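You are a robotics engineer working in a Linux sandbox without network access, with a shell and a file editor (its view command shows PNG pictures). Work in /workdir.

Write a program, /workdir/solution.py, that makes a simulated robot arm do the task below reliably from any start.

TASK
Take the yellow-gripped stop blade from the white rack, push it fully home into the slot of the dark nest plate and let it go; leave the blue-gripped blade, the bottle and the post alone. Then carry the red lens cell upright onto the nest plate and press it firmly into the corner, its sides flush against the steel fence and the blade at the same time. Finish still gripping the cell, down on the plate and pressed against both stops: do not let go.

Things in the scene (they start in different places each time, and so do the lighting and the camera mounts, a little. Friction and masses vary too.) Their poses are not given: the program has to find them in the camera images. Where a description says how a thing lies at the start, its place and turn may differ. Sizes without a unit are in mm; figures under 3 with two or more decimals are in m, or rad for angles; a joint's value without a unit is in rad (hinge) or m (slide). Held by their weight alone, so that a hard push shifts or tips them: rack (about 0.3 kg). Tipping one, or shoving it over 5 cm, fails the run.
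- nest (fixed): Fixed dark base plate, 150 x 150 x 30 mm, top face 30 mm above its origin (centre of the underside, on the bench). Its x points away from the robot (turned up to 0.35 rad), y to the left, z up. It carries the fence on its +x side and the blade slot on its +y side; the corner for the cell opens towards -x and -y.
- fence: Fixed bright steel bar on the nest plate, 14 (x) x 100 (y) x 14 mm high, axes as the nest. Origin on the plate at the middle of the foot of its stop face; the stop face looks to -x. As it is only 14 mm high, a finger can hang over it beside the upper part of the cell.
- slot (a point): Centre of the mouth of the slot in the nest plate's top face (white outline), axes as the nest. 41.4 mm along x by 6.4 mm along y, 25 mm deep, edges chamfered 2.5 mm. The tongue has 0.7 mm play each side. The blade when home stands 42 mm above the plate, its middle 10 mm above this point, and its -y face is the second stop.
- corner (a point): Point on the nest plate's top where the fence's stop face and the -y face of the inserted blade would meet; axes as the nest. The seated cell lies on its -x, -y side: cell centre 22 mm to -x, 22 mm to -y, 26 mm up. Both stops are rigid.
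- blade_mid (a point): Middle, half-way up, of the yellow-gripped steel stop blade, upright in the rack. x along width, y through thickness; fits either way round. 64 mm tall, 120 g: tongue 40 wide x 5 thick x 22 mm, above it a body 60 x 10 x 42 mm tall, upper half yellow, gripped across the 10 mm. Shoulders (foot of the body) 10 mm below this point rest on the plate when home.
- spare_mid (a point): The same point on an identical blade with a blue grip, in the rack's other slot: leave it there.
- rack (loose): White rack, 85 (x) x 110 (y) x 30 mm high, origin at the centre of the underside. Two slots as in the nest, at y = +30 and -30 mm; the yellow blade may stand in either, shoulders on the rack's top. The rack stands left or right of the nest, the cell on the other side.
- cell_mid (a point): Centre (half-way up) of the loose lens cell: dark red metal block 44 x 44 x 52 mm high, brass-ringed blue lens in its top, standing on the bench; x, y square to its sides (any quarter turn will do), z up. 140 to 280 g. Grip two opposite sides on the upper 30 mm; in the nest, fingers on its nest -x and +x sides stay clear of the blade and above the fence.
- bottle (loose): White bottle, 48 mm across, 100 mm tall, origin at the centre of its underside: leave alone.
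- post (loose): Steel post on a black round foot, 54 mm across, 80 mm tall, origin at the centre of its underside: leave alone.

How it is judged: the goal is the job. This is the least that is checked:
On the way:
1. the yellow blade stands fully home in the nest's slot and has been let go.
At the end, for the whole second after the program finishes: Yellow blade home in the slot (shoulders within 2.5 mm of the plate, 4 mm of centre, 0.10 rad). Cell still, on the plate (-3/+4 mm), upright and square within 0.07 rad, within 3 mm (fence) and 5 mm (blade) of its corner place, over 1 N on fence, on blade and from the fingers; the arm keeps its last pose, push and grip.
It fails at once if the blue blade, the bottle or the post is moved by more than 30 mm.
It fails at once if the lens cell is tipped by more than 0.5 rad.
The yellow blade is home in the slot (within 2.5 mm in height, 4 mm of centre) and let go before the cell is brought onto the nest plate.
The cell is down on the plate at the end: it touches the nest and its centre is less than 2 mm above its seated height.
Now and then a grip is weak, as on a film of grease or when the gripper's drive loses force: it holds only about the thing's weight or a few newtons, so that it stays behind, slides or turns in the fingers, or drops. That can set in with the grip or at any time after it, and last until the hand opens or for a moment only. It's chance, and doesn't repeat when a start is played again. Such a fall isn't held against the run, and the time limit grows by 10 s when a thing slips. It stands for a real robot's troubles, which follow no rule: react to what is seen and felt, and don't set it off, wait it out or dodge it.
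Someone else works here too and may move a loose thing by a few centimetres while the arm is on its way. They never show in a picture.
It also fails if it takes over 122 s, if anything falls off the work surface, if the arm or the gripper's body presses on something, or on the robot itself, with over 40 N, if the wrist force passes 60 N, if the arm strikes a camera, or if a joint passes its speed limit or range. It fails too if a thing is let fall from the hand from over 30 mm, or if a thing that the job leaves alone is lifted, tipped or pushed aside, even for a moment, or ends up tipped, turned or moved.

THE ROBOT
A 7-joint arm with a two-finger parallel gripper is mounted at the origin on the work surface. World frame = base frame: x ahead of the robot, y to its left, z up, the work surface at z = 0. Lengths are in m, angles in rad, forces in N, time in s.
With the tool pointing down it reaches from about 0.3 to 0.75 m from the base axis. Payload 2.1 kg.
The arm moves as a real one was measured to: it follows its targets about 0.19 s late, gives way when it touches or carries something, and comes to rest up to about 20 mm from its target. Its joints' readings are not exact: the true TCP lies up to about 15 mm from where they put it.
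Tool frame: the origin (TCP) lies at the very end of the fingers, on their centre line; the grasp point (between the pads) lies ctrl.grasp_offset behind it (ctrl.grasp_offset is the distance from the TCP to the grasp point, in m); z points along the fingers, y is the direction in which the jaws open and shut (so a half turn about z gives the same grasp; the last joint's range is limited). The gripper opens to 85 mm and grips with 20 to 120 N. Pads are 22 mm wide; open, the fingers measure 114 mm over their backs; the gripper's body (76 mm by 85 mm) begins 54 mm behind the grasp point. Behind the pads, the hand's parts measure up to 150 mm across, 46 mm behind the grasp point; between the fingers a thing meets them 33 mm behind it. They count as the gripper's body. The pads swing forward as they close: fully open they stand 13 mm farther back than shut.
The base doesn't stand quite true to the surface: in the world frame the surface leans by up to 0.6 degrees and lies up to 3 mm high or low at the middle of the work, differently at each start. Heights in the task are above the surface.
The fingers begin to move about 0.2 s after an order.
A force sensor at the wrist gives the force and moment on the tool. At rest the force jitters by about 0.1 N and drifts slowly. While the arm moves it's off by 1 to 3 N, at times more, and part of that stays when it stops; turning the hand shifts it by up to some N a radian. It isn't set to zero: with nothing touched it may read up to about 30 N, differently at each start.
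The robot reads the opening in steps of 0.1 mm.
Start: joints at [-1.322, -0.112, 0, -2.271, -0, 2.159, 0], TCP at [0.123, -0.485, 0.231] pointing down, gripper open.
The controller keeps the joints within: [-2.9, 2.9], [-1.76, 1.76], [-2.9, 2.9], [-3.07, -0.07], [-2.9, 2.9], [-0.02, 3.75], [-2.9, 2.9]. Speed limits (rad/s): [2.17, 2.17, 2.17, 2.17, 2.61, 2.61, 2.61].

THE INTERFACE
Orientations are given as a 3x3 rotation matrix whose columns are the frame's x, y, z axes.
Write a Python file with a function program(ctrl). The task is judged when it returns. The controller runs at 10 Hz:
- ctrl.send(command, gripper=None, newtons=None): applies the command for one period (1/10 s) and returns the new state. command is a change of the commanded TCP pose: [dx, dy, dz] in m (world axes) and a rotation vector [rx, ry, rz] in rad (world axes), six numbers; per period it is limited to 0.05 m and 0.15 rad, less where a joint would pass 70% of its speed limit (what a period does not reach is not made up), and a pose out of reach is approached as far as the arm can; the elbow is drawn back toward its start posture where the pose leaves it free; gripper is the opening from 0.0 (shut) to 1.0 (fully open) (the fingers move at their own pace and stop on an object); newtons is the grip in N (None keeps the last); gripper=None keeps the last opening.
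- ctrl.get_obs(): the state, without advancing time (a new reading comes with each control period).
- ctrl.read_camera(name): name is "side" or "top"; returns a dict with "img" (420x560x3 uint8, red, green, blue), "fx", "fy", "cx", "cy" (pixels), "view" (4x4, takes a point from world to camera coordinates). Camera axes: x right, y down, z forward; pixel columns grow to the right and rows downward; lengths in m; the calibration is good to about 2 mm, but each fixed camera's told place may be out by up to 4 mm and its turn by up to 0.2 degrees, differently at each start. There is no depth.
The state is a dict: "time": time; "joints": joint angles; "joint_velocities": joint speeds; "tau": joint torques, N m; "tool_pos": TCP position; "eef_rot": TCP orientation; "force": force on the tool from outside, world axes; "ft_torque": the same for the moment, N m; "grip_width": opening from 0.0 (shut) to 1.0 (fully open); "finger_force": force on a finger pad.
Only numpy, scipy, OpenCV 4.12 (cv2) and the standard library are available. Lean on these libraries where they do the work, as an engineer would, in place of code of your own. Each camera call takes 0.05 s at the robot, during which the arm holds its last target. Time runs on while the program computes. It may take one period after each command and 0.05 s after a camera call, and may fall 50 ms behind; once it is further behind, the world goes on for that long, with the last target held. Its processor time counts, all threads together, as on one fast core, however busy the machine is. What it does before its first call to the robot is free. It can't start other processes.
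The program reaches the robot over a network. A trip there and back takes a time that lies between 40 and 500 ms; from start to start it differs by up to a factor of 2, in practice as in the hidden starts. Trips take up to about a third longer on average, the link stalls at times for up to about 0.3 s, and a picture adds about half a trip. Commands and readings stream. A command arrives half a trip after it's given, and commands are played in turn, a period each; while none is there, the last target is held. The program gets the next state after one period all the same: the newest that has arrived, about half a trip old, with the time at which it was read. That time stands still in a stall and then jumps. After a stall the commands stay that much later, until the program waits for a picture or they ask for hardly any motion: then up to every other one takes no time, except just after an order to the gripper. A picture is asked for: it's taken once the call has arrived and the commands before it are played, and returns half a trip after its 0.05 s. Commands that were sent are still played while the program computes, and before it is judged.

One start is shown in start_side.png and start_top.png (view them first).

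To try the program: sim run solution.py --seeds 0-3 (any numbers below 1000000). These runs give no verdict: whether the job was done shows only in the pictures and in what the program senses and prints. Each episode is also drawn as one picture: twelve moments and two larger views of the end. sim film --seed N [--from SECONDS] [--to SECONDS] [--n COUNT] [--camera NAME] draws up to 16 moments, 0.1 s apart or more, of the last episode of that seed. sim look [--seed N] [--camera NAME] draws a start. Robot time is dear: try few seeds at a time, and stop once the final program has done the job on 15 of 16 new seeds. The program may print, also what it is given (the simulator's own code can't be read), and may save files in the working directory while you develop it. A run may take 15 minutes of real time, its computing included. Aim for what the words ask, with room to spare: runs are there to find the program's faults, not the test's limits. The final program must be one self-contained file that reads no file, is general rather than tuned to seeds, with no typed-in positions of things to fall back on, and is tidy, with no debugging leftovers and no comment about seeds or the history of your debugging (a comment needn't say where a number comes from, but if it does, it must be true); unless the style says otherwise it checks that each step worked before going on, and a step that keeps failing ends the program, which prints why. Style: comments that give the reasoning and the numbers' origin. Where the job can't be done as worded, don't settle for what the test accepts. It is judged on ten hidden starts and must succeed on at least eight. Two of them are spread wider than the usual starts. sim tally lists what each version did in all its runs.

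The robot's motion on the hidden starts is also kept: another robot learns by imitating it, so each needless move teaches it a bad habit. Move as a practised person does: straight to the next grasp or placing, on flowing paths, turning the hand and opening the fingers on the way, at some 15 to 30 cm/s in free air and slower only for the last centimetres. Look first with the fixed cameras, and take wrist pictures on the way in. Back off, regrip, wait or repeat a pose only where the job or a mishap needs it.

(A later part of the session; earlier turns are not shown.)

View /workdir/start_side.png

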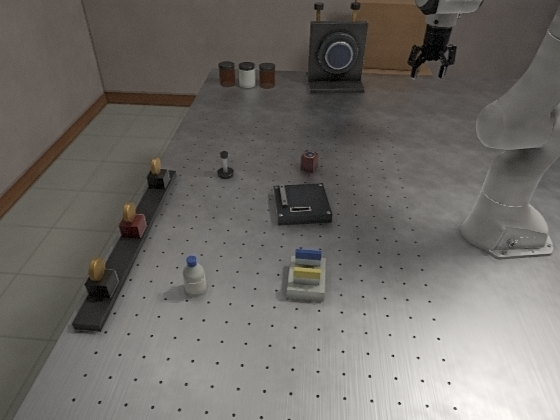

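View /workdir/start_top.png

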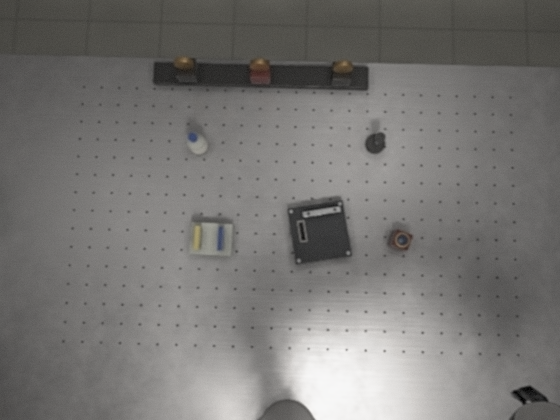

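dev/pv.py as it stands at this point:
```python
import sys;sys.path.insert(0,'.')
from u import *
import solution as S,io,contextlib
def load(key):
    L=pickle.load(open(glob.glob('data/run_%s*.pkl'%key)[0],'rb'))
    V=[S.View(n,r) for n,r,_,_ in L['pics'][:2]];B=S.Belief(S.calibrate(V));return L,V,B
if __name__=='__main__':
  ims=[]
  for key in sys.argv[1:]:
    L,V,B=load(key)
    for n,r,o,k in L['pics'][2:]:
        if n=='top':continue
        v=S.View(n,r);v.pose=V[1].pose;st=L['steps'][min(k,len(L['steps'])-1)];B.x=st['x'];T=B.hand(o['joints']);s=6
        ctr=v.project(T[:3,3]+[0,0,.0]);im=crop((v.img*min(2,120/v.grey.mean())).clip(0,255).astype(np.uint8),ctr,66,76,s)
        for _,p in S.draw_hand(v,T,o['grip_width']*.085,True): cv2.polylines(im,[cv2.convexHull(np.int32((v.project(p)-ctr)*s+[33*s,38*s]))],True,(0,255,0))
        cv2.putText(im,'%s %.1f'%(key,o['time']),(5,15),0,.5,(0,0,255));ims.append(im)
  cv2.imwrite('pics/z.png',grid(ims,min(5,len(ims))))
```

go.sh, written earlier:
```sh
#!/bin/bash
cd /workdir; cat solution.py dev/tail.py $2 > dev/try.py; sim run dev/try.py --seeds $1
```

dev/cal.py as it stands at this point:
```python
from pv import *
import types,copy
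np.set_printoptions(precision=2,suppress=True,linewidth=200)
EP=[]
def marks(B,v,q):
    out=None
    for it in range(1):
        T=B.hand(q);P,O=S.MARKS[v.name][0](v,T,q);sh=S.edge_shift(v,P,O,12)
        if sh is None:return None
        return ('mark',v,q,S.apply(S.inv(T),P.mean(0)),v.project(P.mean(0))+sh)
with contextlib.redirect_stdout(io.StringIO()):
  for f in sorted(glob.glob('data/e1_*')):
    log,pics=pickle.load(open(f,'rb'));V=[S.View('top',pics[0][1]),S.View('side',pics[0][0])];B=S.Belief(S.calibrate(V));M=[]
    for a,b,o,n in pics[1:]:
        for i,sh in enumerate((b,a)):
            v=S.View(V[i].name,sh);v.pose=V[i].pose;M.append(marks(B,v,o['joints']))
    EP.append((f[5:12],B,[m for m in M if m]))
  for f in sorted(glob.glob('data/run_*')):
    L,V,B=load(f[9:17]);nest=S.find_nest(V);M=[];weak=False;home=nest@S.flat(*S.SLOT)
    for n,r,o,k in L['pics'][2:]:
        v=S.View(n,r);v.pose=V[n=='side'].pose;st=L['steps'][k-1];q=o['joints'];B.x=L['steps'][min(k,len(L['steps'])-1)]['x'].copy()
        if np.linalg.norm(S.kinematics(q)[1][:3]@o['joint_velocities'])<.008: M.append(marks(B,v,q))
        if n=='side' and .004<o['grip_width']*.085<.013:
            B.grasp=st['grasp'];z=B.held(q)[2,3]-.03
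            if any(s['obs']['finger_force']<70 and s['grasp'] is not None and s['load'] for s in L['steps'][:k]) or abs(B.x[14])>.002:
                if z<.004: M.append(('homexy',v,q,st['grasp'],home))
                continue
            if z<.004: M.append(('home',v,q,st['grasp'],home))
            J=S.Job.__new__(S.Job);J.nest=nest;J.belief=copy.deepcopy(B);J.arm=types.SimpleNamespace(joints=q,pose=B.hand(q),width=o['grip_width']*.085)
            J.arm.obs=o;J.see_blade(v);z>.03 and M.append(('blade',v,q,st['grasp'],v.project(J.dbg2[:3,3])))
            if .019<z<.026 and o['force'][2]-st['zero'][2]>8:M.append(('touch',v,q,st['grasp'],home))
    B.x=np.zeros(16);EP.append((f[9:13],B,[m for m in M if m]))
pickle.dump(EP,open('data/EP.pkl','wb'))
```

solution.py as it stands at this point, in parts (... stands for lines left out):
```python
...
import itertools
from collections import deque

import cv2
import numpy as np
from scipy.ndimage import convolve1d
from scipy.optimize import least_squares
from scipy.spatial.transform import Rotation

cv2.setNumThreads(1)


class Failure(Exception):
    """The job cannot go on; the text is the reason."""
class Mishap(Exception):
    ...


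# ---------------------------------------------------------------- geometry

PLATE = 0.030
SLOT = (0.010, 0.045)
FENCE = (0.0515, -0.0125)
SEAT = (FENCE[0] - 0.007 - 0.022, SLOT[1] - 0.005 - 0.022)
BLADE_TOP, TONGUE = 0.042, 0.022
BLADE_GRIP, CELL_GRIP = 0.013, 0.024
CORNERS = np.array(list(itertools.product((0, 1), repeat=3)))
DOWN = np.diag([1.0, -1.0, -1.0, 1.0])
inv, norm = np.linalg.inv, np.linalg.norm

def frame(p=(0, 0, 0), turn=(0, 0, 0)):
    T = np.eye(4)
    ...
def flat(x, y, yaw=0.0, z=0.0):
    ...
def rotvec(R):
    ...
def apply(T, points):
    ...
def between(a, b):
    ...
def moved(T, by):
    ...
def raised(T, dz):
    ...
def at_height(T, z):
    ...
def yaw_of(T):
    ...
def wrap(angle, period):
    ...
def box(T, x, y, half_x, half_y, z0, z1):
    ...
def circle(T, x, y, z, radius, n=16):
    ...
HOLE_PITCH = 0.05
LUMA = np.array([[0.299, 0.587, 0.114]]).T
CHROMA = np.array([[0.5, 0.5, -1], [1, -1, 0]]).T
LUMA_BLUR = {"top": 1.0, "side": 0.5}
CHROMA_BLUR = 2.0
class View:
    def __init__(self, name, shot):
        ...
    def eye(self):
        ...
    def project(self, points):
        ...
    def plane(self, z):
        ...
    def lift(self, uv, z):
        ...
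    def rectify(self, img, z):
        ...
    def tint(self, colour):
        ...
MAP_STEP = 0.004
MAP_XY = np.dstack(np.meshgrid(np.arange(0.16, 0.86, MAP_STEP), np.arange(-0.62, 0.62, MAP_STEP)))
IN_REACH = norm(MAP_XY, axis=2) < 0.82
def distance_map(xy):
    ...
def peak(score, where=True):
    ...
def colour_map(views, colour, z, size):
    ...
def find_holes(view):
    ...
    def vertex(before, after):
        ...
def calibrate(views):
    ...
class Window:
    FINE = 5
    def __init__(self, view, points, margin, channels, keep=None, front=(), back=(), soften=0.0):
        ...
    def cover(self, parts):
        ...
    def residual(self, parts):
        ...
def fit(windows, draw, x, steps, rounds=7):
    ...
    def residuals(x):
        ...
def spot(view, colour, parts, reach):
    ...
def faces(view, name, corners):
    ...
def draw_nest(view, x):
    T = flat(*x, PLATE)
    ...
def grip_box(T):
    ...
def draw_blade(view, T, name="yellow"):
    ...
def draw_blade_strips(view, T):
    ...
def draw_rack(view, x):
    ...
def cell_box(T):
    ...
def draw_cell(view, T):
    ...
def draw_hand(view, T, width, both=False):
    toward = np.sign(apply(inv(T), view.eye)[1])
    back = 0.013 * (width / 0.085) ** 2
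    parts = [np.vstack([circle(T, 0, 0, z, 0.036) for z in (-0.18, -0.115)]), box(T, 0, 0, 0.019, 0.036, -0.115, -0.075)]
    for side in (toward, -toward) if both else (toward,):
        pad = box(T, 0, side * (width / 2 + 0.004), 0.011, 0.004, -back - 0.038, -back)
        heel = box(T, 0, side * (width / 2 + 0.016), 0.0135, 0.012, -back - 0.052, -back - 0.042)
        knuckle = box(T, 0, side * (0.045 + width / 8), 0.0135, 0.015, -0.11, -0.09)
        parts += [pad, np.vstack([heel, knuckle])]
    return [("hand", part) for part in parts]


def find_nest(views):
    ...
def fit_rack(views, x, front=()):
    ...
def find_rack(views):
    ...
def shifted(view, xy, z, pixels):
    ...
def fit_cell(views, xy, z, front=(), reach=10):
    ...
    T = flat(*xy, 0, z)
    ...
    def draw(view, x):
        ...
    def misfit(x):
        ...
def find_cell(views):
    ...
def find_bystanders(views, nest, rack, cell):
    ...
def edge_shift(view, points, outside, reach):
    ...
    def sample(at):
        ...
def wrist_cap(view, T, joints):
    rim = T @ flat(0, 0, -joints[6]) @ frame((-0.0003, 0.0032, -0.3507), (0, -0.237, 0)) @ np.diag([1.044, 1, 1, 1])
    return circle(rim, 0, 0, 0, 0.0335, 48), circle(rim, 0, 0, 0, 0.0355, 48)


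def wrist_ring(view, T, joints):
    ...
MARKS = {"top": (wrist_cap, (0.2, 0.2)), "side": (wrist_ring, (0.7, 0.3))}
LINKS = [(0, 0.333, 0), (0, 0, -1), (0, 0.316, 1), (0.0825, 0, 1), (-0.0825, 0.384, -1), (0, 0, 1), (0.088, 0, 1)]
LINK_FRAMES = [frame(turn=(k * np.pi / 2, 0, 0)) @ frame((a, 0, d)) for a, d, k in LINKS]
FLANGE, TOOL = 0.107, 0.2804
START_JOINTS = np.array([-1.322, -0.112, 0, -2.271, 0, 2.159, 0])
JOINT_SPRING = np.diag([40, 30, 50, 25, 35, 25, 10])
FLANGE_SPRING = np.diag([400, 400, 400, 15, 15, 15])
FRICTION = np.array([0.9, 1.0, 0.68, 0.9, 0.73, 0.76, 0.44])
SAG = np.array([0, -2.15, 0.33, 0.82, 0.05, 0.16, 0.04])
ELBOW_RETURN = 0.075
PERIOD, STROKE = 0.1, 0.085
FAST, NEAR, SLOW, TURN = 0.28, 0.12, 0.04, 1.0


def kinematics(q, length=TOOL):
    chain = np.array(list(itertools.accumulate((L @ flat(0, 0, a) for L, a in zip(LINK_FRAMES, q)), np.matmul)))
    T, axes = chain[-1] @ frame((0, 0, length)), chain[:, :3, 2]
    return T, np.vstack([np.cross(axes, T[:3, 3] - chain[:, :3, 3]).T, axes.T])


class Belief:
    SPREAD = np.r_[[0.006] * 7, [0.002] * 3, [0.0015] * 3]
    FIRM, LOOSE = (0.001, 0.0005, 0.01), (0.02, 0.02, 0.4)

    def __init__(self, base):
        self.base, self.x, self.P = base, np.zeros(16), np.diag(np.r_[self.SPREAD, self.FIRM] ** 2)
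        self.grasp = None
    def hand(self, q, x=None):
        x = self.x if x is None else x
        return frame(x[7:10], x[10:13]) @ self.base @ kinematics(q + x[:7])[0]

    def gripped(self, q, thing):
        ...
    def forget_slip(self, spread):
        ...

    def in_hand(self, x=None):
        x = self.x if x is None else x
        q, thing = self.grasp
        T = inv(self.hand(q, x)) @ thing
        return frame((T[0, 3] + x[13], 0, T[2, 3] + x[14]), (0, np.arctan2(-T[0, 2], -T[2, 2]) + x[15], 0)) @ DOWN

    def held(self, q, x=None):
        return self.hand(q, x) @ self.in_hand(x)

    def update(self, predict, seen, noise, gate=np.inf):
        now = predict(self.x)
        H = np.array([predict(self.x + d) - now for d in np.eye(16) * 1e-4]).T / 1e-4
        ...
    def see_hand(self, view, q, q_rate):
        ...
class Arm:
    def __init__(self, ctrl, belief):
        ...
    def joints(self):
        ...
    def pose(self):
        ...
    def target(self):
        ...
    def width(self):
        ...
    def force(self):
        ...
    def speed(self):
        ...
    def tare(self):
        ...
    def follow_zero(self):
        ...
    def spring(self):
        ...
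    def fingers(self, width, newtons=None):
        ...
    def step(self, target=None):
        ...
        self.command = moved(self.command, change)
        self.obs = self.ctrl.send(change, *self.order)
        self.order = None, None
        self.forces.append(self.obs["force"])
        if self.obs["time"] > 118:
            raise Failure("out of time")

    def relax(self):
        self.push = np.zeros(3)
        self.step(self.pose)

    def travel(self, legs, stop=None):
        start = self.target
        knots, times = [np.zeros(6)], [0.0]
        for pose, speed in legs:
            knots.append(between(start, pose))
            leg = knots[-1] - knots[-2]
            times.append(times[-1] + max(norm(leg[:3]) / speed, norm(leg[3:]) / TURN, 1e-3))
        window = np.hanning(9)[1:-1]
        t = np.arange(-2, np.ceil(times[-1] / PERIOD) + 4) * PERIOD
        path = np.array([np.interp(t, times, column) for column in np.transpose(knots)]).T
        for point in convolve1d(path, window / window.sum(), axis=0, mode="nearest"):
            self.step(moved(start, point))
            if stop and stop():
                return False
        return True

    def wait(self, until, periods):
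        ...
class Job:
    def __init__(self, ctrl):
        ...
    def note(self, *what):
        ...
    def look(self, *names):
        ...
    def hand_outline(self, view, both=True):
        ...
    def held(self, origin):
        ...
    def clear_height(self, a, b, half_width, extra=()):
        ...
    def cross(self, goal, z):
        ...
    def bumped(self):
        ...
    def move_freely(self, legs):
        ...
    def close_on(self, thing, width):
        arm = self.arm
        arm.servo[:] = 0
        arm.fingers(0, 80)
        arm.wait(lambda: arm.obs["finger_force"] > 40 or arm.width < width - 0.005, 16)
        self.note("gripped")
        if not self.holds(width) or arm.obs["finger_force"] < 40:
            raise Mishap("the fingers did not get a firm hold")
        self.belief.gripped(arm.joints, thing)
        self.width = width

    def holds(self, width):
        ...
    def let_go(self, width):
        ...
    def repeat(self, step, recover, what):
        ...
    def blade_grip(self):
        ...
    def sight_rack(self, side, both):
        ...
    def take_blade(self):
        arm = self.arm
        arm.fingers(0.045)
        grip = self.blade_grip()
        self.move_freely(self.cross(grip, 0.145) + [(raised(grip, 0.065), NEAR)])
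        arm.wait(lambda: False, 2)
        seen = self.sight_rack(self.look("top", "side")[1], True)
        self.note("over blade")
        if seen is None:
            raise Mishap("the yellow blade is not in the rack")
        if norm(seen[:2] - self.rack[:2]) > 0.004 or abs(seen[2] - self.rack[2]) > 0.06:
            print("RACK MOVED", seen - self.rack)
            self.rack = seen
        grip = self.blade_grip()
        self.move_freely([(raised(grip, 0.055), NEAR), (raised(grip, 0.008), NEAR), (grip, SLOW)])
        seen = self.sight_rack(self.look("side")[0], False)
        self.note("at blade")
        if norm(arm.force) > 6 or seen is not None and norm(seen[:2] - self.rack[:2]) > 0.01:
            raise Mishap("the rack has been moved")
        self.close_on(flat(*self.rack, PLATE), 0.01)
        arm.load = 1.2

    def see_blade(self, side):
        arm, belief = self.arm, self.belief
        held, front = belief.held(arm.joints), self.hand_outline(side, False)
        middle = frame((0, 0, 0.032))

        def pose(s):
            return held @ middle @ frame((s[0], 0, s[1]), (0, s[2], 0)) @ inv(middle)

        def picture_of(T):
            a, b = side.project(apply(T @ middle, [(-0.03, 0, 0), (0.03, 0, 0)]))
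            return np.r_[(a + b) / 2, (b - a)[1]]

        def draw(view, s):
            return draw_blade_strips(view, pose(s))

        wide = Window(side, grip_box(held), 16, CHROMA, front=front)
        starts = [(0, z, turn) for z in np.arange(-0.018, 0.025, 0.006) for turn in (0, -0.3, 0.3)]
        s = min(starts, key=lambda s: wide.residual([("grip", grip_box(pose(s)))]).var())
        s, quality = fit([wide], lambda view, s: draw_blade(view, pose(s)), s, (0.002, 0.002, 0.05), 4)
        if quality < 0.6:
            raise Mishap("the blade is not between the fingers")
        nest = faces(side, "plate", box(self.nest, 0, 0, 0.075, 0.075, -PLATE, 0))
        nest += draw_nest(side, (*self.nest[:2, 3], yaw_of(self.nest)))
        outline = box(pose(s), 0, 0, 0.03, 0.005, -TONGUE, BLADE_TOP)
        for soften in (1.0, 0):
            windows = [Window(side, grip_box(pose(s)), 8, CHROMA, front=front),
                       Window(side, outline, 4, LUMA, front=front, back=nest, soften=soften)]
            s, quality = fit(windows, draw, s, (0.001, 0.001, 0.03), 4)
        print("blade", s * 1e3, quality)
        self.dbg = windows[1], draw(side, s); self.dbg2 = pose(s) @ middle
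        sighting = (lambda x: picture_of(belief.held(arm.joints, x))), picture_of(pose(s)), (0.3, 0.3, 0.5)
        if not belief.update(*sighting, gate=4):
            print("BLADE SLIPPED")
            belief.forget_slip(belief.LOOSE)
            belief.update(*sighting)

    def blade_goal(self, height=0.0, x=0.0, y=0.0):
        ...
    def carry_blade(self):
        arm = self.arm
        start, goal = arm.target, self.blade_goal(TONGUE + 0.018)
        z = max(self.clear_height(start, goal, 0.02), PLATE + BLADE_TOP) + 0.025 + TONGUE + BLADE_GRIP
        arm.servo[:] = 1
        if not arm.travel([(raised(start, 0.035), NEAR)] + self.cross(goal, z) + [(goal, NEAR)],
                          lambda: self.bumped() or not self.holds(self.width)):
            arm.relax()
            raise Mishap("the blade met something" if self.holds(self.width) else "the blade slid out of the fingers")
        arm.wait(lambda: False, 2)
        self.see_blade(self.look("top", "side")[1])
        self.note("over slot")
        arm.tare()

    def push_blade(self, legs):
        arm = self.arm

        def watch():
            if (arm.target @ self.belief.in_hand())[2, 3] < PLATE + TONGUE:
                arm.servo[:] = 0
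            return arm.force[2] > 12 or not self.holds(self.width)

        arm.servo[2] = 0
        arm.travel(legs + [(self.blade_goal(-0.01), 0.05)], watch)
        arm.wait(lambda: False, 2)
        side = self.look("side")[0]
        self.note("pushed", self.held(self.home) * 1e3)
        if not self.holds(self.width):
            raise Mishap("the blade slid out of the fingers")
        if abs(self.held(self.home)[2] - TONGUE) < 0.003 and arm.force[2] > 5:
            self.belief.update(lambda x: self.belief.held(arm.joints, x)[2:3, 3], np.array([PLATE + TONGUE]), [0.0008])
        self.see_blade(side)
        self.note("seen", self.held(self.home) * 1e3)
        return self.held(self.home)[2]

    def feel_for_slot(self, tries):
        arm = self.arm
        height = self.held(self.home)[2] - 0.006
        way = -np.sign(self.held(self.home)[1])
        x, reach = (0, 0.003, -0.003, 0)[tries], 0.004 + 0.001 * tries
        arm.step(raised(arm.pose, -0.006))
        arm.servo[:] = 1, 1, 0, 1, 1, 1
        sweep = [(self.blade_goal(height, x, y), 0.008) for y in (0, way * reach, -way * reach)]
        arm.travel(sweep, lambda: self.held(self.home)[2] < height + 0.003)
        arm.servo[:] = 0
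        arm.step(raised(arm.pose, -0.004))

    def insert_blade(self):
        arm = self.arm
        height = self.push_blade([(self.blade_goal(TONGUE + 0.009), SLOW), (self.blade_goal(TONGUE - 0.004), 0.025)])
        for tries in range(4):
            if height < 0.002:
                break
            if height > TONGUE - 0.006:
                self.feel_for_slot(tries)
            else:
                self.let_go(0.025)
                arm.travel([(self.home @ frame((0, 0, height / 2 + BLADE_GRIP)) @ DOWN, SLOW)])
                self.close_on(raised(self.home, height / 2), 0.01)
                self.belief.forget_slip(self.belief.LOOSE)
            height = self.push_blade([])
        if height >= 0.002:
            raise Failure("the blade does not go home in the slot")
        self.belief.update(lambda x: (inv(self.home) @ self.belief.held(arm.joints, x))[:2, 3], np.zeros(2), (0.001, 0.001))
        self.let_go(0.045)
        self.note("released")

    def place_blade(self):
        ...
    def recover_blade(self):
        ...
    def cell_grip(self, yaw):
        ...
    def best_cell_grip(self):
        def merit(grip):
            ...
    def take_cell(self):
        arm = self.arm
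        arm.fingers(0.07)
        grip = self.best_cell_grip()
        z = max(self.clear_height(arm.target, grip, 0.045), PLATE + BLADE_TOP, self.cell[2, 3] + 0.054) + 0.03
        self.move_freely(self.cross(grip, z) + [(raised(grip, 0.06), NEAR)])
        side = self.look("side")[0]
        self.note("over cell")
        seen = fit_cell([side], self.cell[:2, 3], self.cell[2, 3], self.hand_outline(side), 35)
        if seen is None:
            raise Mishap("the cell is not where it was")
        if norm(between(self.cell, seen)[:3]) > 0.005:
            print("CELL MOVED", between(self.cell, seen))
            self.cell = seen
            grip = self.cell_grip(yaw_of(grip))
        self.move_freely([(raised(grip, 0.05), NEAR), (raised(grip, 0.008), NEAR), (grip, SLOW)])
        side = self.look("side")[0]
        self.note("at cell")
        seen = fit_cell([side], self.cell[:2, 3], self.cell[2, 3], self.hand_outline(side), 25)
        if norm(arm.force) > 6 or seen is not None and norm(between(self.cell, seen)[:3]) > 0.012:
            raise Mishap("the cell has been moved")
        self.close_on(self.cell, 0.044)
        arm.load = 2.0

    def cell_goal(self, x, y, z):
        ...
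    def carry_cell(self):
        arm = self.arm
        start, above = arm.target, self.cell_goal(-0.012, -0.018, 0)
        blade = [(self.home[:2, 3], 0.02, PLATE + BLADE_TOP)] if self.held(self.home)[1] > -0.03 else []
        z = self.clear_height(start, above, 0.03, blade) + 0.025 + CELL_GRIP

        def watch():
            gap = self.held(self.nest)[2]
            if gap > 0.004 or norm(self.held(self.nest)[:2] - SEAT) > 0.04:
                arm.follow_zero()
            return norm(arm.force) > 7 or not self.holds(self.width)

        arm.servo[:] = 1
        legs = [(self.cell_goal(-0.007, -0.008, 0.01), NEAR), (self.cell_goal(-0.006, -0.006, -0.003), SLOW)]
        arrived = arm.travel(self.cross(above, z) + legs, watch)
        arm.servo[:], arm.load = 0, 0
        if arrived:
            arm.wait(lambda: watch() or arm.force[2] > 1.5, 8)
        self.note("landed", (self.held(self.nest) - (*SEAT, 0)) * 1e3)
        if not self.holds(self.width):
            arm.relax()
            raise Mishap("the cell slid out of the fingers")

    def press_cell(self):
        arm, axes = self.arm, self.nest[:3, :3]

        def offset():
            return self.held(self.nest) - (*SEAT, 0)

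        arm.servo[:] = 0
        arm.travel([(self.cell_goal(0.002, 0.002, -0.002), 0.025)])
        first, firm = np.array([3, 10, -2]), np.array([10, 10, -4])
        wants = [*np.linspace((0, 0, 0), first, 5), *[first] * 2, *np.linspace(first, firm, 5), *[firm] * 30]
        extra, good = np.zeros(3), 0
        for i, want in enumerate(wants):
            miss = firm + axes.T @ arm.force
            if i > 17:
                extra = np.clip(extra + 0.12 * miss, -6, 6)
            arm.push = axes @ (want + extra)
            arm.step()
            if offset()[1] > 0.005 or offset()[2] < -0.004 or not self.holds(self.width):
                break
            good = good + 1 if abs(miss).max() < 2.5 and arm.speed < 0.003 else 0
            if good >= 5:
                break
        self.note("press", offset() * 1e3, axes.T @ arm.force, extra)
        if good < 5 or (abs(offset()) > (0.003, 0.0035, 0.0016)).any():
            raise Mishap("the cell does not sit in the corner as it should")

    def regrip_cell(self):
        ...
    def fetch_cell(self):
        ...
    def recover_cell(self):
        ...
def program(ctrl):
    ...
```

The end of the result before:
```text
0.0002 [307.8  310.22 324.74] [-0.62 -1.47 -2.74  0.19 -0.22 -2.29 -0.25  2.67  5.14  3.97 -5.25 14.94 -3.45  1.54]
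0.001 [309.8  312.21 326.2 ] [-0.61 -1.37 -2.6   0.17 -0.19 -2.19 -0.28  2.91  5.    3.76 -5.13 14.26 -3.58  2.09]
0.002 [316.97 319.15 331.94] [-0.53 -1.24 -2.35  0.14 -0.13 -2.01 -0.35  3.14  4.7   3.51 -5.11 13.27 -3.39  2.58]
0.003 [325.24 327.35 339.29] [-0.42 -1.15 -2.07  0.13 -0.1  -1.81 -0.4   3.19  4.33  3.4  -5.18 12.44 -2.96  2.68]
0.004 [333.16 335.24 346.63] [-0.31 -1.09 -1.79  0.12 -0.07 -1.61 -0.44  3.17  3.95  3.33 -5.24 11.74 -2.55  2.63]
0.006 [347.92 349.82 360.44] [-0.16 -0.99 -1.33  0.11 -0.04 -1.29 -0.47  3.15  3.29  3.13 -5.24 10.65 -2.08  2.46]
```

```bash
cd /workdir; python3 - <<'E'
s=open('solution.py').read()
s=s.replace("frame((-0.0003, 0.0032, -0.3507)","frame((-0.0009, 0.0018, -0.3533)").replace("-0.1812","-0.1834")
s=s.replace("ELBOW_RETURN = 0.075","JOINT_ERROR = np.array([2.9, 5.0, 3.8, -5.1, 14.3, -3.6, 0]) * 1e-3\nELBOW_RETURN = 0.075")
s=s.replace("kinematics(q + x[:7])[0]","kinematics(q + JOINT_ERROR + x[:7])[0]").replace("SPREAD = np.r_[[0.006] * 7","SPREAD = np.r_[[0.002] * 7")
s=s.replace("SEAT = (FENCE[0] - 0.007 - 0.022, SLOT[1] - 0.005 - 0.022)","SEAT = (0.045 - 0.022, SLOT[1] - 0.005 - 0.022)")
open('solution.py','w').write(s)
E
cat > dev/cal.py <<'E'
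from pv import *
import types,copy
np.set_printoptions(precision=2,suppress=True,linewidth=200)
EP=[]
def marks(B,v,q):
    T=B.hand(q);P,O=S.MARKS[v.name][0](v,T,q);sh=S.edge_shift(v,P,O,12)
    if sh is None:return None
    return ('mark',v,q,S.apply(S.inv(T),P.mean(0)),v.project(P.mean(0))+sh)
BL=[]
with contextlib.redirect_stdout(io.StringIO()):
  for f in sorted(glob.glob('data/e1_*')):
    log,pics=pickle.load(open(f,'rb'));V=[S.View('top',pics[0][1]),S.View('side',pics[0][0])];B=S.Belief(S.calibrate(V));M=[]
    for a,b,o,n in pics[1:]:
        for i,sh in enumerate((b,a)):
            v=S.View(V[i].name,sh);v.pose=V[i].pose;M.append(marks(B,v,o['joints']))
    EP.append((f[5:12],B,[m for m in M if m]))
  for f in sorted(glob.glob('data/run_*')):
    L,V,B=load(f[9:17]);nest=S.find_nest(V);M=[];home=nest@S.flat(*S.SLOT);g0=None
    for n,r,o,k in L['pics'][2:]:
        v=S.View(n,r);v.pose=V[n=='side'].pose;st=L['steps'][k-1];q=o['joints']
        if np.linalg.norm(S.kinematics(q)[1][:3]@o['joint_velocities'])<.008: M.append(marks(B,v,q))
        B.see_hand(v,q,o['joint_velocities'])
        if n=='side' and .004<o['grip_width']*.085<.013:
            B.gripped(*st['grasp']);z=B.held(q)[2,3]-.03
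            if any(s['obs']['finger_force']<70 and s['grasp'] is not None and s['load'] for s in L['steps'][:k]) or abs(L['steps'][-1 if k>=len(L['steps']) else k]['x'][14])>.002:
                if z<.004: M.append(('homexy',v,q,st['grasp'],home))
                continue
            if z<.004: M.append(('home',v,q,st['grasp'],home))
            J=S.Job.__new__(S.Job);J.nest=nest;J.belief=copy.deepcopy(B);J.arm=types.SimpleNamespace(joints=q,pose=B.hand(q),width=o['grip_width']*.085,obs=o)
            BL.append((f[9:13],copy.deepcopy(J),v,z))
            J.see_blade(v)
            if z>.03: M.append(('blade',v,q,st['grasp'],v.project(S.apply(J.dbg2,[0,0,.032]))))
            if .019<z<.026 and o['force'][2]-st['zero'][2]>8 and np.linalg.norm((o['force']-st['zero'])[:2])<5:M.append(('touch',v,q,st['grasp'],home))
    B.x=np.zeros(16);EP.append((f[9:13],B,[m for m in M if m]))
pickle.dump(EP,open('data/EP.pkl','wb'));pickle.dump(BL,open('data/BL.pkl','wb'))
E
sed -i 's/self.dbg2 = pose(s) @ middle/self.dbg2 = pose(s)/' solution.py
export OMP_NUM_THREADS=1; python3 dev/cal.py; python3 dev/cal2.py .0005 4 v
cat > dev/bf.py <<'E'
from pv import *
from solution import *
BL=pickle.load(open('data/BL.pkl','rb'))
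def strips(view,T,n):
    parts=[]
    for name,hx,hy,z0,z1,k in(("tongue",.02,.0025,-np.clip(T[2,3]-PLATE,.001,TONGUE),0,n[0]),("body",.03,.005,0,.0217,n[1]),("grip",.03,.005,.0217,BLADE_TOP,n[2])):
        parts+=faces(view,name,box(T,0,0,hx,hy,z0,z1));y,h=hy*np.sign(apply(inv(T),view.eye)[1]),hx/k
        parts+=[((name,i),box(T,(2*i+1)*h-hx,y,h,0,z0,z1)) for i in range(1,k)]
    return parts
for name,n,use,free in[('cur',(2,4,4),'cl',1),('luma',(2,4,4),'l',1),('luma2',(1,2,2),'l',1),('both2',(1,2,2),'cl',1),('chr2',(1,2,2),'c',1),('luma2f',(1,2,2),'l',0),('both2f',(1,2,2),'cl',0),('curf',(2,4,4),'cl',0)]:
    R=[]
    for key,J,side,z in BL:
        held=J.belief.held(J.arm.joints);front=draw_hand(side,J.arm.pose,J.arm.width);mid=frame((0,0,.032))
        pose=lambda s:held@mid@frame((s[0],0,s[1]),(0,s[2] if free else 0,0))@inv(mid)
        nest=faces(side,"plate",box(J.nest,0,0,.075,.075,-PLATE,0))+draw_nest(side,(*J.nest[:2,3],yaw_of(J.nest)))
        s=(0,0,0)
        for so in(1,0):
            W={'c':Window(side,grip_box(pose(s)),8,CHROMA,front=front),'l':Window(side,box(held,0,0,.03,.005,-TONGUE,BLADE_TOP),4,LUMA,front=front,back=nest,soften=so)}
            s,q=fit([W[u] for u in use],lambda v,s:strips(v,pose(s),n),s,(.001,.001,.03),4)
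        R.append(np.r_[s*1e3,z])
    R=np.array(R);R=R[np.argsort(-R[:,3],kind='stable')];hi=R[:,3]>.03
    print(name,'hover',R[hi,:3].mean(0),R[hi,:3].std(0),'low',R[~hi,:3].mean(0),R[~hi,:3].std(0))
E
python3 dev/bf.py
```

```text
g [ 0.19 -0.76  0.28  0.38 -0.16  0.29 -0.04 -0.01 -0.65 -0.5  -0.72  5.14 -0.05  0.57] [0.58 0.59 1.31 0.22 0.27 1.07 0.49 1.75 1.4  1.64 1.24 3.28 3.19 3.95]
e1_1467 [-0.02  0.18  0.02  0.15  0.03 -0.15 -0.    1.88  1.33  0.55  1.74  0.69 -0.21  0.    0.    0.  ]
      t[-0.8  0.1] s[-0.3 -0.5] t[ 0.8 -0. ] s[-0.3 -0.3] t[-0.4  0.6] s[ 0.3 -0.1] t[ 1.  -0.4] s[-0.4  0.6] t[0.1 0.1] s[-0.  -0.7] t[-0.8 -0.1] s[ 0.5 -1.6]
e1_cba1 [ 0.03 -0.07  0.05 -0.25 -0.06 -0.02 -0.   -0.56  2.78 -0.64  0.95  0.51  0.3   0.    0.    0.  ]
      t[ 0.3 -0.2] s[-0.1  0.5] t[ 0.5 -0.5] s[-0.2  0.2] t[-0.3 -0.1] s[0.1 0.6] t[-0.3  0.4] s[-0.8  1.5] t[0.3 0.2] s[ 0.6 -1.8] t[0.1 0.3] s[-1.  -0.4]
0a97 [ 0.06  0.02  0.02 -0.16 -0.02  0.11  0.   -1.07  0.51 -0.76 -0.8  -0.38  0.58 -0.3   0.02  2.03]
      t[-2.2  0.4] s[-0.4  0.5] s[-0.4 -0.1] t[ 2.6 -0.6] s[0.1 0.2] b[-0.2 -1.2] s[0.1 1.1] t[-0.5]
0c1d [-0.09 -0.07 -0.08 -0.04  0.01 -0.05 -0.01  0.    0.5   3.   -1.13  0.08 -0.78 -0.43  0.13  0.05]
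      t[ 0.7 -0.8] s[0.3 0.8] s[-0.4 -0.4] t[-0.3  1.2] s[ 0.2 -0.4] b[-0.   0.7] s[0.2 0.2] h[0.7 0.2 0.7] s[-1.7  0.7] s[-0.7 -0.3] s[0.1 0.4]
1467 [-0.1  -0.02 -0.16 -0.06 -0.1   0.    0.    2.09  0.63 -1.49  0.49 -0.66 -0.86  0.07 -0.42 -0.43]
      t[-0.3 -0.9] s[-0.7 -0.4] s[-1.2 -0. ] t[1.7 1.4] s[0.3 0.5] b[-0.2  1. ] s[0.5 1.1] t[-1.8] t[-1.  -0.5] s[0.8 0.4] s[ 0.8 -0. ] s[-0.2 -1.2]
1ee4 [ 0.15 -0.05  0.11 -0.03  0.05 -0.03 -0.    1.07 -2.72  0.49  0.39 -0.52  1.34 -0.05 -0.09  0.38]
      t[ 0.9 -1. ] s[-0.3 -1.4] s[0.2 1.2] t[-1.5  1.1] s[ 0.2 -0.9] b[ 0.2 -0.9] s[0.1 0.3] t[-0.9]
751e [ 0.   -0.02 -0.    0.04  0.    0.02  0.    1.66  0.78  0.19 -0.11  0.18  0.    0.17  0.02 -1.11]
      s[0.2 0.2] s[-0.1 -0.3] s[ 0.1 -0.5] b[ 0.3 -0.2] s[0.3 0.6]
82c8 [ 0.02 -0.04  0.07  0.45  0.12  0.09  0.01  4.5   2.14  0.18  1.27 -0.76  0.19 -0.22 -0.21  1.44]
      t[-1.7 -0.4] s[ 0.3 -0. ] t[1.1 0.1] s[ 0.4 -0.6] b[-0.5  0.4] s[0.5 0.6] t[-0.9] s[ 0.6 -0.4] h[ 0.  -1.2  0.1] s[0.4 0.1] s[ 0.6 -0.9] s[ 0.6 -0.2]
cba1 [-0.06  0.05 -0.04 -0.13  0.05  0.04  0.01 -1.37  2.71 -1.55  1.16  0.24 -0.53 -0.28  0.    0.  ]
      t[ 0.6 -0.6] s[0.3 0.6] s[-0.2 -0.7] t[-0.3  0.3] s[0.1 0. ] s[0.3 0.9] s[0.2 0. ] h[ 0.5 -0.4 -0. ] s[-0.1  0.6] s[ 0.5 -1. ]
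[-0.   -0.   -0.   -0.    0.01 -0.    0.    0.91  0.96 -0.    0.44 -0.07  0.   -0.11 -0.06  0.26]
[0.07 0.07 0.08 0.19 0.06 0.07 0.01 1.76 1.56 1.3  0.91 0.49 0.66 0.19 0.15 0.89]
cur hover [-0.17  0.17 -9.83] [ 0.42  0.87 14.12] low [  0.3    0.21 -19.64] [ 0.7   0.87 32.76]
luma hover [-0.12  0.08 -3.34] [ 0.33  0.95 17.37] low [ 0.28 -0.03 -6.38] [ 1.12  0.92 35.48]
luma2 hover [-0.12  0.1  -3.69] [ 0.33  0.92 16.73] low [ 0.27  0.01 -8.44] [ 1.2   0.85 30.3 ]
both2 hover [ -0.19   0.22 -11.78] [ 0.45  0.95 16.43] low [  0.25   0.21 -18.76] [ 0.73  0.88 29.29]
chr2 hover [ -0.08   0.25 -54.49] [ 0.68  0.9  21.82] low [ -0.16   0.83 -52.91] [ 0.62  0.86 27.  ]
luma2f hover [0.03 0.06 0.  ] [0.31 0.71 0.  ] low [0.17 0.05 0.  ] [1.22 0.67 0.  ]
both2f hover [0.03 0.14 0.  ] [0.34 0.77 0.  ] low [0.35 0.17 0.  ] [0.8  0.63 0.  ]
curf hover [0.02 0.09 0.  ] [0.34 0.74 0.  ] low [0.47 0.19 0.  ] [0.62 0.58 0.  ]
```

```bash
cd /workdir; python3 - <<'E'
s=open('solution.py').read()
def rep(a,b):
    global s
    assert a in s,a
    s=s.replace(a,b)
def span(a,b,new):
    global s
    i=s.index(a);j=s.index(b,i);s=s[:i]+new+s[j:]
rep("frame((-0.0009, 0.0018, -0.3533)","frame((-0.0007, 0.0011, -0.3530)");rep("-0.1834","-0.1831")
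rep("[2.9, 5.0, 3.8, -5.1, 14.3, -3.6, 0]","[2.9, 4.4, 3.3, -5.8, 19.0, -3.7, 0]")
rep("0.013 * (width / 0.085) ** 2","0.013 * (width / STROKE) ** 3")
rep("import Rotation","import Rotation, Slerp")
span("        T = inv(self.hand(q, x)) @ thing","    def held(self, q",'''        T = inv(self.hand(q, x)) @ thing
        across = T[:3, abs(T[1, :3]).argmax()]
        T = moved(T, np.r_[0, -T[1, 3], 0, np.cross(across, (0, np.sign(across[1]), 0))])
        return frame((x[13], 0, x[14]), (0, x[15], 0)) @ T

''')
span("        start = self.target\n        knots","            if stop and stop():",'''        knots, times = [self.target], [0.0]
        for pose, speed in legs:
            leg = between(knots[-1], pose)
            knots.append(pose)
            times.append(times[-1] + max(norm(leg[:3]) / speed, norm(leg[3:]) / TURN, 1e-3))
        knots = np.array(knots)
        t = np.clip(np.arange(-2, np.ceil(times[-1] / PERIOD) + 4) * PERIOD, 0, times[-1])
        places = np.array([np.interp(t, times, axis) for axis in knots[:, :3, 3].T]).T
        turns = Slerp(times, Rotation.from_matrix(knots[:, :3, :3]))(t).as_matrix().reshape(-1, 9)
        window = np.hanning(9)[1:-1]
        for point in convolve1d(np.c_[places, turns], window / window.sum(), axis=0, mode="nearest"):
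            self.step(frame(point[:3], rotvec(point[3:].reshape(3, 3))))
''')
rep('''        arm.fingers(0, 80)
        arm.wait(lambda: arm.obs["finger_force"] > 40 or''','''        arm.fingers(0, GRIP)
        arm.wait(lambda: arm.obs["finger_force"] > 0.8 * GRIP or''')
rep('''arm.obs["finger_force"] < 40:''','''arm.obs["finger_force"] < 0.8 * GRIP:''')
rep("PERIOD, STROKE = 0.1, 0.085","PERIOD, STROKE, GRIP = 0.1, 0.085, 60")
rep('''        self.width = width

''','''        self.width, self.squeezed = width, False

    def lost(self):
        if self.arm.obs["finger_force"] < 0.8 * GRIP and not self.squeezed:
            self.note("WEAK")
            self.arm.fingers(0, 120)
            self.squeezed = True
        return not self.holds(self.width)

''')
s=s.replace("or not self.holds(self.width)","or self.lost()").replace("if not self.holds(self.width):","if self.lost():")
rep("self.close_on(flat(*self.rack, PLATE), 0.01)","self.close_on(raised(grip, -BLADE_GRIP) @ DOWN, 0.01)")
rep("self.close_on(self.cell, 0.044)","self.close_on(raised(grip, -CELL_GRIP) @ DOWN, 0.044)")
rep('''        print("blade", s * 1e3, quality)
''','''        print("blade", s * 1e3, quality)
        if abs(s[2]) < 0.08:
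            s = np.r_[fit(windows, lambda view, s: draw(view, (*s, 0)), s[:2], (0.001, 0.001), 3)[0], 0]
''')
rep("(0.3, 0.3, 0.5)","(0.25, 0.25, 0.6)")
span("    def push_blade","        side = self.look(",'''    def push_blade(self):
        arm = self.arm
        arm.servo[:] = 0
        floor, stuck = self.blade_goal()[2, 3], 0
        for _ in range(30):
            sideways = arm.force[:2] - np.clip(arm.force[:2], -0.7, 0.7)
            arm.push = np.r_[np.clip(arm.push[:2] + 0.15 * sideways, -6, 6), max(arm.push[2] - 2.5, -10)]
            arm.step(at_height(arm.target, min(arm.target[2, 3], max(arm.pose[2, 3], floor))))
            stuck = stuck + 1 if arm.force[2] > 5 and arm.speed < 0.004 else 0
            if arm.pose[2, 3] < floor + 0.002 or stuck >= 8 or self.lost():
                break
''')
span("        height = self.held(self.home)[2] - 0.006","        for tries in range(4):",'''        height = self.held(self.home)[2]
        way = -np.sign(self.held(self.home)[1])
        x, reach = (0, 0.003, -0.003, 0)[tries], 0.004 + 0.001 * tries
        arm.relax((0, 0, -4))
        arm.servo[:] = 1, 1, 0, 1, 1, 1
        sweep = [(self.blade_goal(height, x, y), 0.008) for y in (0, way * reach, -way * reach)]
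        arm.travel(sweep, lambda: self.held(self.home)[2] < height - 0.003)
        arm.relax((0, 0, -4))

    def insert_blade(self):
        arm = self.arm
        arm.travel([(self.blade_goal(TONGUE + 0.009), SLOW), (self.blade_goal(TONGUE - 0.002), 0.025)])
        self.note("mouth", self.held(self.home) * 1e3)
        height = self.push_blade()
''')
rep("self.push_blade([])","self.push_blade()")
rep('''    def relax(self):
        self.push = np.zeros(3)''','''    def relax(self, push=(0, 0, 0)):
        self.push = np.array(push, float)''')
span("        arm.servo[:] = 0\n        arm.travel([(self.cell_goal(0.002","        self.note(\"press\"",'''        arm.servo[:], arm.push = 0, np.array([0, 0, -2.0])
        arm.travel([(self.cell_goal(0.001, 0.002, -0.001), 0.03)])
        first, firm = np.array([3, 10, -2]), np.array([10, 10, -4])
        wants = [*np.linspace((0, 0, -2), first, 5)[1:], first, *np.linspace(first, firm, 5), *[firm] * 30]
        extra, good = np.zeros(3), 0
        for i, want in enumerate(wants):
            applied = -axes.T @ arm.force
            miss = np.clip(applied, (9, 9, -10), (13, 13, -4)) - applied
            if i > 15:
                extra = np.clip(extra + 0.15 * miss, -6, 6)
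            arm.push = axes @ (want + extra)
            arm.step()
            if offset()[1] > 0.006 or offset()[2] < -0.005 or self.lost():
                break
            good = good + 1 if abs(miss).max() < 1.5 and arm.speed < 0.003 else 0
            if good >= 5:
                break
''')
rep("(0.003, 0.0035, 0.0016)","(0.003, 0.004, 0.0025)")
open('solution.py','w').write(s)
E
sed -i 's/<70/<.8*max(t["obs"]["finger_force"] for t in L["steps"][:k] if t["grasp"] is not None and t["obs"]["finger_force"]<90)/' dev/cal.py
dev/go.sh 4-8 | grep -v -e update -e '^    nest' -e bystand | cut -c1-190
```

```text
seed 4: ran (29.09 s, 1.0 s of it while the program computed)
  peaks (forces smoothed over 0.04 s; joint_speed as a share of its limit): {'wrist_N': 15.43, 'joint_speed': 0.57}
  printed:
    rack [ 0.569 -0.297  2.953] 0.9836794709010631
    cell [ 0.516  0.308 -0.125] 0.9705190598820772
    rack [ 0.57  -0.298  2.959] 0.9884100773349614
    4.8 over blade err [ 0.9 -0.3 -0.8 -1.4  0.3  0.4] F [-0.7 -0.8 -0.2] w 45.0 0.0
    rack [ 0.572 -0.298  2.996] 0.9486275996869024
    6.7 at blade err [ 0.5 -0.1 -0.4  0.5 -0.7  0.2] F [ 0.2 -0.1 -0. ] w 45.0 0.0
    7.6 gripped err [ 1.  -0.3 -0.1  0.6 -1.3  0.1] F [-0.7  0.3  2.6] w 9.0 60.3
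    blade [ 0.445  0.696 -9.423] 0.9773136672307415
    11.2 over slot err [ 0.7 -0.9 -0.8 -0.5 -0.5  0.1] F [-0.1 -0.4 -0.4] w 9.0 60.1
    12.7 mouth [-0.487 -0.585 25.74 ] err [-0.6 -0.4  5.7  0.1  1.1  0.2] F [ 0.1 -0.   0.2] w 9.0 60.1
    14.7 pushed [-0.806 -1.005 -0.227] err [-1.1 -0.8 -2.5  0.1  4.  -0.4] F [-1.4 -0.3  9.5] w 9.0 61.4
    blade [ 0.688 -0.42  -4.162] 0.9818128340361918
    14.7 seen [-0.625 -0.898 -0.266] err [-1.1 -0.8 -2.5  0.1  4.  -0.4] F [-1.4 -0.3  9.5] w 9.0 61.4
    15.4 released err [ 0.3 -0.   0.1  0.3 -1.1  0.1] F [-0.4 -0.1  3.5] w 13.7 0.0
    18.1 over cell err [-1.8  0.6 -1.  -0.8  2.9 -0.7] F [-0.1 -0.7 -0.3] w 70.0 0.0
    cell [0.516 0.308 1.46 ] 0.9647410947445199
    19.8 at cell err [ 0.3 -0.5 -0.2 -1.2  0.3  0.2] F [0.1 0.2 0.2] w 70.0 0.0
    cell [0.516 0.309 1.46 ] 0.9200285426421704
    20.6 gripped err [ 1.7  0.4  1.4  1.9 -1.6 -0.2] F [0.5 0.4 0.1] w 42.9 63.6
    24.2 landed [-6.964 -7.35  -1.132] err [-1.2 -1.   1.9 -2.2  2.9  1.2] F [-0.4 -0.2  1.5] w 42.9 63.9
    27.2 press [-0.855  1.598 -0.972] [-10.08  -10.501   6.446] [0. 0. 0.] err [-1.8  0.1  0.   2.4  4.8  0.3] F [-12.7  -7.1   6.4] w 42.9 64.4
    Done: the blade is home and the cell is pressed into the corner.
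    KEY 9baaa51f
seed 5: ran (27.23 s, 0.86 s of it while the program computed)
  peaks (forces smoothed over 0.04 s; joint_speed as a share of its limit): {'wrist_N': 14.19, 'joint_speed': 0.5}
  printed:
    rack [ 0.441  0.169 -0.275] 0.9697355979214883
    cell [ 0.538 -0.288  0.52 ] 0.990062067820956
    rack [ 0.441  0.169 -0.272] 0.9944446362403435
    5.7 over blade err [0.2 1.1 0.1 5.4 3.1 1.3] F [-0.1 -0.8 -0.4] w 45.0 0.0
    rack [ 0.438  0.17  -0.284] 0.9855600916794021
    7.4 at blade err [ 0.3 -0.2  0.3 -0.5  3.6  0.1] F [ 0.  -0.4  0.2] w 45.0 0.0
    8.1 gripped err [ 0.9 -0.5  0.2 -2.6  2.8 -0.4] F [-0.1  0.  -0.3] w 9.0 59.7
    blade [ 0.15  -0.061 -5.312] 0.9908026556483566
    11.4 over slot err [ 0.6  2.3 -0.6  1.1 -0.   3.1] F [ 0.   0.1 -0.5] w 9.0 59.7
    12.8 mouth [-0.711 -0.604 22.771] err [-0.8 -0.5  2.8 -1.   0.1 -1.1] F [-0.3  0.   0.3] w 9.0 59.7
    14.3 pushed [-0.922 -0.889  0.113] err [-0.9 -0.7 -2.1 -2.4  7.3 -0.7] F [-2.3  0.3  9.1] w 9.0 60.8
    blade [-0.094 -0.911  8.005] 0.9946692534879273
    14.3 seen [-0.97  -0.664 -0.026] err [-0.9 -0.7 -2.1 -2.4  7.3 -0.7] F [-2.3  0.3  9.1] w 9.0 60.8
    15.0 released err [ 0.3 -0.2  0.2 -1.5 -0.4  0.3] F [-0.5  0.1  2.4] w 23.5 0.0
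    17.4 over cell err [-1.9 -0.9 -1.  -0.1  4.7  3. ] F [-0.1  0.6 -0.5] w 70.0 0.0
    cell [ 0.538 -0.287  0.517] 0.9888073264387262
    19.2 at cell err [ 0.4 -0.2 -0.6 -0.3  1.4  0.7] F [-0.5  0.2  0.3] w 70.0 0.0
    cell [ 0.538 -0.287  0.532] 0.9839431747445816
    19.9 gripped err [ 1.7 -1.1  0.8 -1.9 -1.3  0.8] F [-0.3  0.3 -0.6] w 42.9 63.5
    22.7 landed [-6.384 -6.446 -1.471] err [-0.4 -0.3  1.5 -3.8  1.9  3.8] F [-0.7 -0.3  1.8] w 42.9 64.1
    25.4 press [-0.739  1.315 -1.108] [-10.732  -9.128   5.232] [0. 0. 0.] err [-1.7 -0.4 -0.1 -1.1  4.2 -2.4] F [-12.   -7.4   5.2] w 42.9 64.4
    Done: the blade is home and the cell is pressed into the corner.
    KEY 3e14e632
seed 6: ran (30.24 s, 0.92 s of it while the program computed)
  peaks (forces smoothed over 0.04 s; joint_speed as a share of its limit): {'wrist_N': 14.56, 'joint_speed': 0.49}
  printed:
    rack [ 0.55   0.317 -3.245] 0.9905169221989959
    cell [ 0.473 -0.2    1.321] 0.9739416554888023
    rack [ 0.549  0.317 -3.249] 0.9877204063614806
    6.4 over blade err [ 1.3 -0.7 -0.7 -5.2  1.1 -0. ] F [-0.1 -0.2 -0.2] w 45.0 0.0
    rack [ 0.541  0.321 -3.102] 0.9044727759612884
    8.1 at blade err [-0.3 -1.1 -1.2 -0.2  0.6 -0.5] F [-0.2 -0.1  0.2] w 45.0 0.0
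    9.0 gripped err [ 0.3 -0.5 -1.1 -0.2  0.2 -0.3] F [-0.7 -0.2  1.9] w 9.0 61.4
    blade [ 0.922 -0.007  9.357] 0.9864195655364458
    12.7 over slot err [ 0.4  0.5  0.2 -0.6 -0.8  1.9] F [-0.2  0.2 -0.2] w 9.0 60.1
    14.1 mouth [-1.044  1.104 24.732] err [-0.9  1.2  4.7 -1.5  0.5  2.1] F [-0.1  0.5 -0.5] w 9.0 60.1
    16.3 pushed [ 0.785 -0.315 -0.497] err [ 0.8 -0.4 -4.1  3.4  3.4 -3.2] F [-1.4 -0.1  6.6] w 9.0 61.1
    blade [-0.981  0.58  -5.122] 0.9898493315842867
    16.3 seen [ 0.407 -0.506 -0.424] err [ 0.8 -0.4 -4.1  3.4  3.4 -3.2] F [-1.4 -0.1  6.6] w 9.0 61.1
    17.0 released err [ 0.1  0.  -0.   1.6  0.  -0.8] F [0.1 0.4 0.9] w 18.5 0.0
    19.5 over cell err [-1.5  0.7  0.   2.2  2.   3.3] F [ 0.4  0.3 -0.1] w 70.0 0.0
    cell [ 0.473 -0.201  1.313] 0.9659047379042758
    21.4 at cell err [ 0.8 -0.   0.2 -0.3  2.2 -0.2] F [ 0.1  0.1 -0.4] w 70.0 0.0
    cell [ 0.473 -0.203  1.297] 0.9281086231199137
    22.2 gripped err [ 1.8 -0.4  1.2 -0.9 -0.2 -0. ] F [ 0.4 -0.2 -0.4] w 42.8 63.7
    25.4 landed [-6.41  -6.505 -0.397] err [-0.4 -0.4  2.6 -2.1  1.6  2.9] F [-0.3  0.2  2.6] w 42.8 64.7
    28.3 press [ 0.065  0.316 -0.127] [-10.275  -9.604   6.399] [0. 0. 0.] err [-1.  -1.5  0.9 -2.6  4.4 -0.3] F [-11.1  -8.7   6.4] w 42.8 64.6
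    Done: the blade is home and the cell is pressed into the corner.
    KEY ef5b3bd2
seed 7: ran (29.72 s, 0.92 s of it while the program computed)
  peaks (forces smoothed over 0.04 s; joint_speed as a share of its limit): {'wrist_N': 16.68, 'joint_speed': 0.33}
  printed:
    rack [ 0.579 -0.318 -2.952] 0.9898561786709551
    cell [0.37  0.372 0.922] 0.9812220829059847
    rack [ 0.579 -0.318 -2.948] 0.994702039142189
    5.0 over blade err [ 0.8  0.1 -1.1 -0.8  0.9  0.6] F [-0.4 -0.2  0.1] w 45.0 0.0
    rack [ 0.579 -0.319 -2.947] 0.987125667604768
    6.7 at blade err [-1.   0.9 -1.4  1.1  1.5  0.6] F [-0.  -0.1  0.1] w 45.0 0.0
    7.5 gripped err [ 0.   0.2 -0.7  0.3 -0.1  0.4] F [-0.8  0.3  3.1] w 9.0 61.5
    blade [-0.789  1.051 -4.998] 0.987889526658833
    11.3 over slot err [ 0.4 -0.8 -0.6 -0.8  0.1  0.1] F [ 0.  -0.4  0.1] w 9.0 59.6
    12.7 mouth [ 0.347 -0.453 24.402] err [ 0.3 -0.5  4.4 -0.5  0.5  0.5] F [ 0.1  0.2 -0.1] w 9.0 59.6
    14.6 pushed [-0.29  -0.693  0.102] err [-0.4 -0.7 -5.2  0.2 -0.4 -0.3] F [-0.2 -0.6  7.3] w 9.0 60.5
    blade [ 0.393 -0.644 -3.652] 0.9842872517505648
    14.6 seen [-0.215 -0.564  0.015] err [-0.4 -0.7 -5.2  0.2 -0.4 -0.3] F [-0.2 -0.6  7.3] w 9.0 60.5
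    15.4 released err [ 0.1 -0.2 -0.1 -0.1 -0.4  0.4] F [-0.2 -0.5  1.2] w 33.5 0.0
    18.5 over cell err [-0.8 -1.8 -0.5 -1.   0.8 -1.4] F [-0.3 -0.5 -0.1] w 70.0 0.0
    cell [0.37  0.372 0.912] 0.9817932996712572
    20.3 at cell err [ 0.6 -0.3  0.4 -0.7  2.5  0.9] F [-0.1  0.1  0.2] w 70.0 0.0
    cell [0.37  0.372 0.965] 0.9518011799091924
    21.1 gripped err [ 1.2  0.5  1.2  0.6  0.6 -0.3] F [ 0.  -0.  -0.1] w 42.9 63.9
    25.0 landed [-7.634 -6.055 -1.18 ] err [-1.5  0.2  1.8  2.   3.2  1.2] F [-0.6  0.4  2.7] w 42.9 64.6
    27.8 press [-1.379  1.802 -0.911] [-10.761  -9.603   6.937] [0. 0. 0.] err [-2.2  0.3  0.1  0.3  5.2 -1.3] F [-12.4  -7.3   6.9] w 42.9 64.8
    Done: the blade is home and the cell is pressed into the corner.
    KEY 57fd8613
seed 8: ran (34.23 s, 0.92 s of it while the program computed)
  peaks (forces smoothed over 0.04 s; joint_speed as a share of its limit): {'wrist_N': 14.69, 'joint_speed': 0.37}; upsets: ['cell was moved 16 mm at 22.6 s']
  printed:
    rack [ 0.51   0.198 -3.229] 0.9600320522304476
    cell [ 0.462 -0.222  0.458] 0.9654820004285866
    rack [ 0.509  0.197 -3.209] 0.9806930877015534
    6.4 over blade err [ 1.4  0.2 -1.5 -0.4  1.7  0.2] F [-0.  -0.8 -0.2] w 45.0 0.0
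    rack [ 0.509  0.197 -3.216] 0.9233179721507678
    8.2 at blade err [ 0.2 -0.6 -0.1  0.1 -0.5 -0.1] F [-0.1 -0.5 -0.1] w 45.0 0.0
    9.0 gripped err [ 0.7 -0.3  0.1 -0.  -0.6  0. ] F [ 0.3 -0.1 -0.5] w 9.0 59.5
    blade [-0.46   0.8   22.761] 0.8934268006069884
    12.6 over slot err [-0.2  0.7  0.9  0.7  0.5  1.8] F [-0.2  0.1 -0.1] w 9.0 59.6
    14.1 mouth [ 0.229 -0.364 25.965] err [ 0.3 -0.3  6.  -1.9  0.6  1.9] F [-0.1  0.4 -0.1] w 9.0 59.6
    16.1 pushed [-1.954  0.123 17.096] err [-1.9 -0.3 -0.  -1.   4.9  0.7] F [-0.4 -0.  10.1] w 9.0 61.0
    blade [ 0.502  0.395 32.856] 0.9404351296570275
    16.1 seen [-1.842  0.037 17.176] err [-1.9 -0.3 -0.  -1.   4.9  0.7] F [-0.4 -0.  10.1] w 9.0 61.0
    20.4 pushed [-0.784 -0.658 -0.4  ] err [ 0.4 -0.4 -2.8 -1.3 -2.3 -0.9] F [-1.1  1.   8.6] w 9.0 61.0
    blade [  0.109   1.74  100.553] 0.9721641784732185
    20.4 seen [-1.036 -0.959 -0.166] err [ 0.4 -0.4 -2.8 -1.3 -2.3 -0.9] F [-1.1  1.   8.6] w 9.0 61.0
    21.3 released err [ 0.1 -0.   0.  -0.1 -0.4  0.1] F [-0.6  0.6  4.8] w 17.2 0.0
    24.1 over cell err [-0.1  0.7 -0.6 -0.6 -0.   3. ] F [-0.1  0.2 -0.1] w 70.0 0.0
    cell [ 0.471 -0.208  0.432] 0.958837758476725
    CELL MOVED [ 0.01   0.014  0.     0.     0.    -0.026]
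    26.1 at cell err [ 0.4 -0.  -0.2 -0.8  2.5  3.7] F [-0.3 -0.1  0.4] w 70.0 0.0
    cell [ 0.471 -0.207  0.433] 0.9468986828817878
    26.9 gripped err [ 1.6 -0.1  0.9 -0.5  0.3  3.2] F [-0.2 -0.2  0.1] w 42.8 64.2
    29.4 landed [-5.517 -5.43  -0.627] err [ 0.4  0.7  2.4 -0.1 -0.   0.9] F [-0.3 -0.   2. ] w 42.8 64.6
    32.2 press [-0.217  3.177 -0.4  ] [-10.742  -9.216   6.353] [0. 0. 0.] err [-1.4  0.9  0.6 -0.3  3.1  0. ] F [ -8.7 -11.2   6.4] w 42.8 65.2
    Done: the blade is home and the cell is pressed into the corner.
    KEY 4559bf64
seed 4 drawn, picture: /workdir/pics/film_30_4.png
seed 5 drawn, picture: /workdir/pics/film_30_5.png
seed 6 drawn, picture: /workdir/pics/film_30_6.png
seed 7 drawn, picture: /workdir/pics/film_30_7.png
seed 8 drawn, picture: /workdir/pics/film_30_8.png
5 run
```

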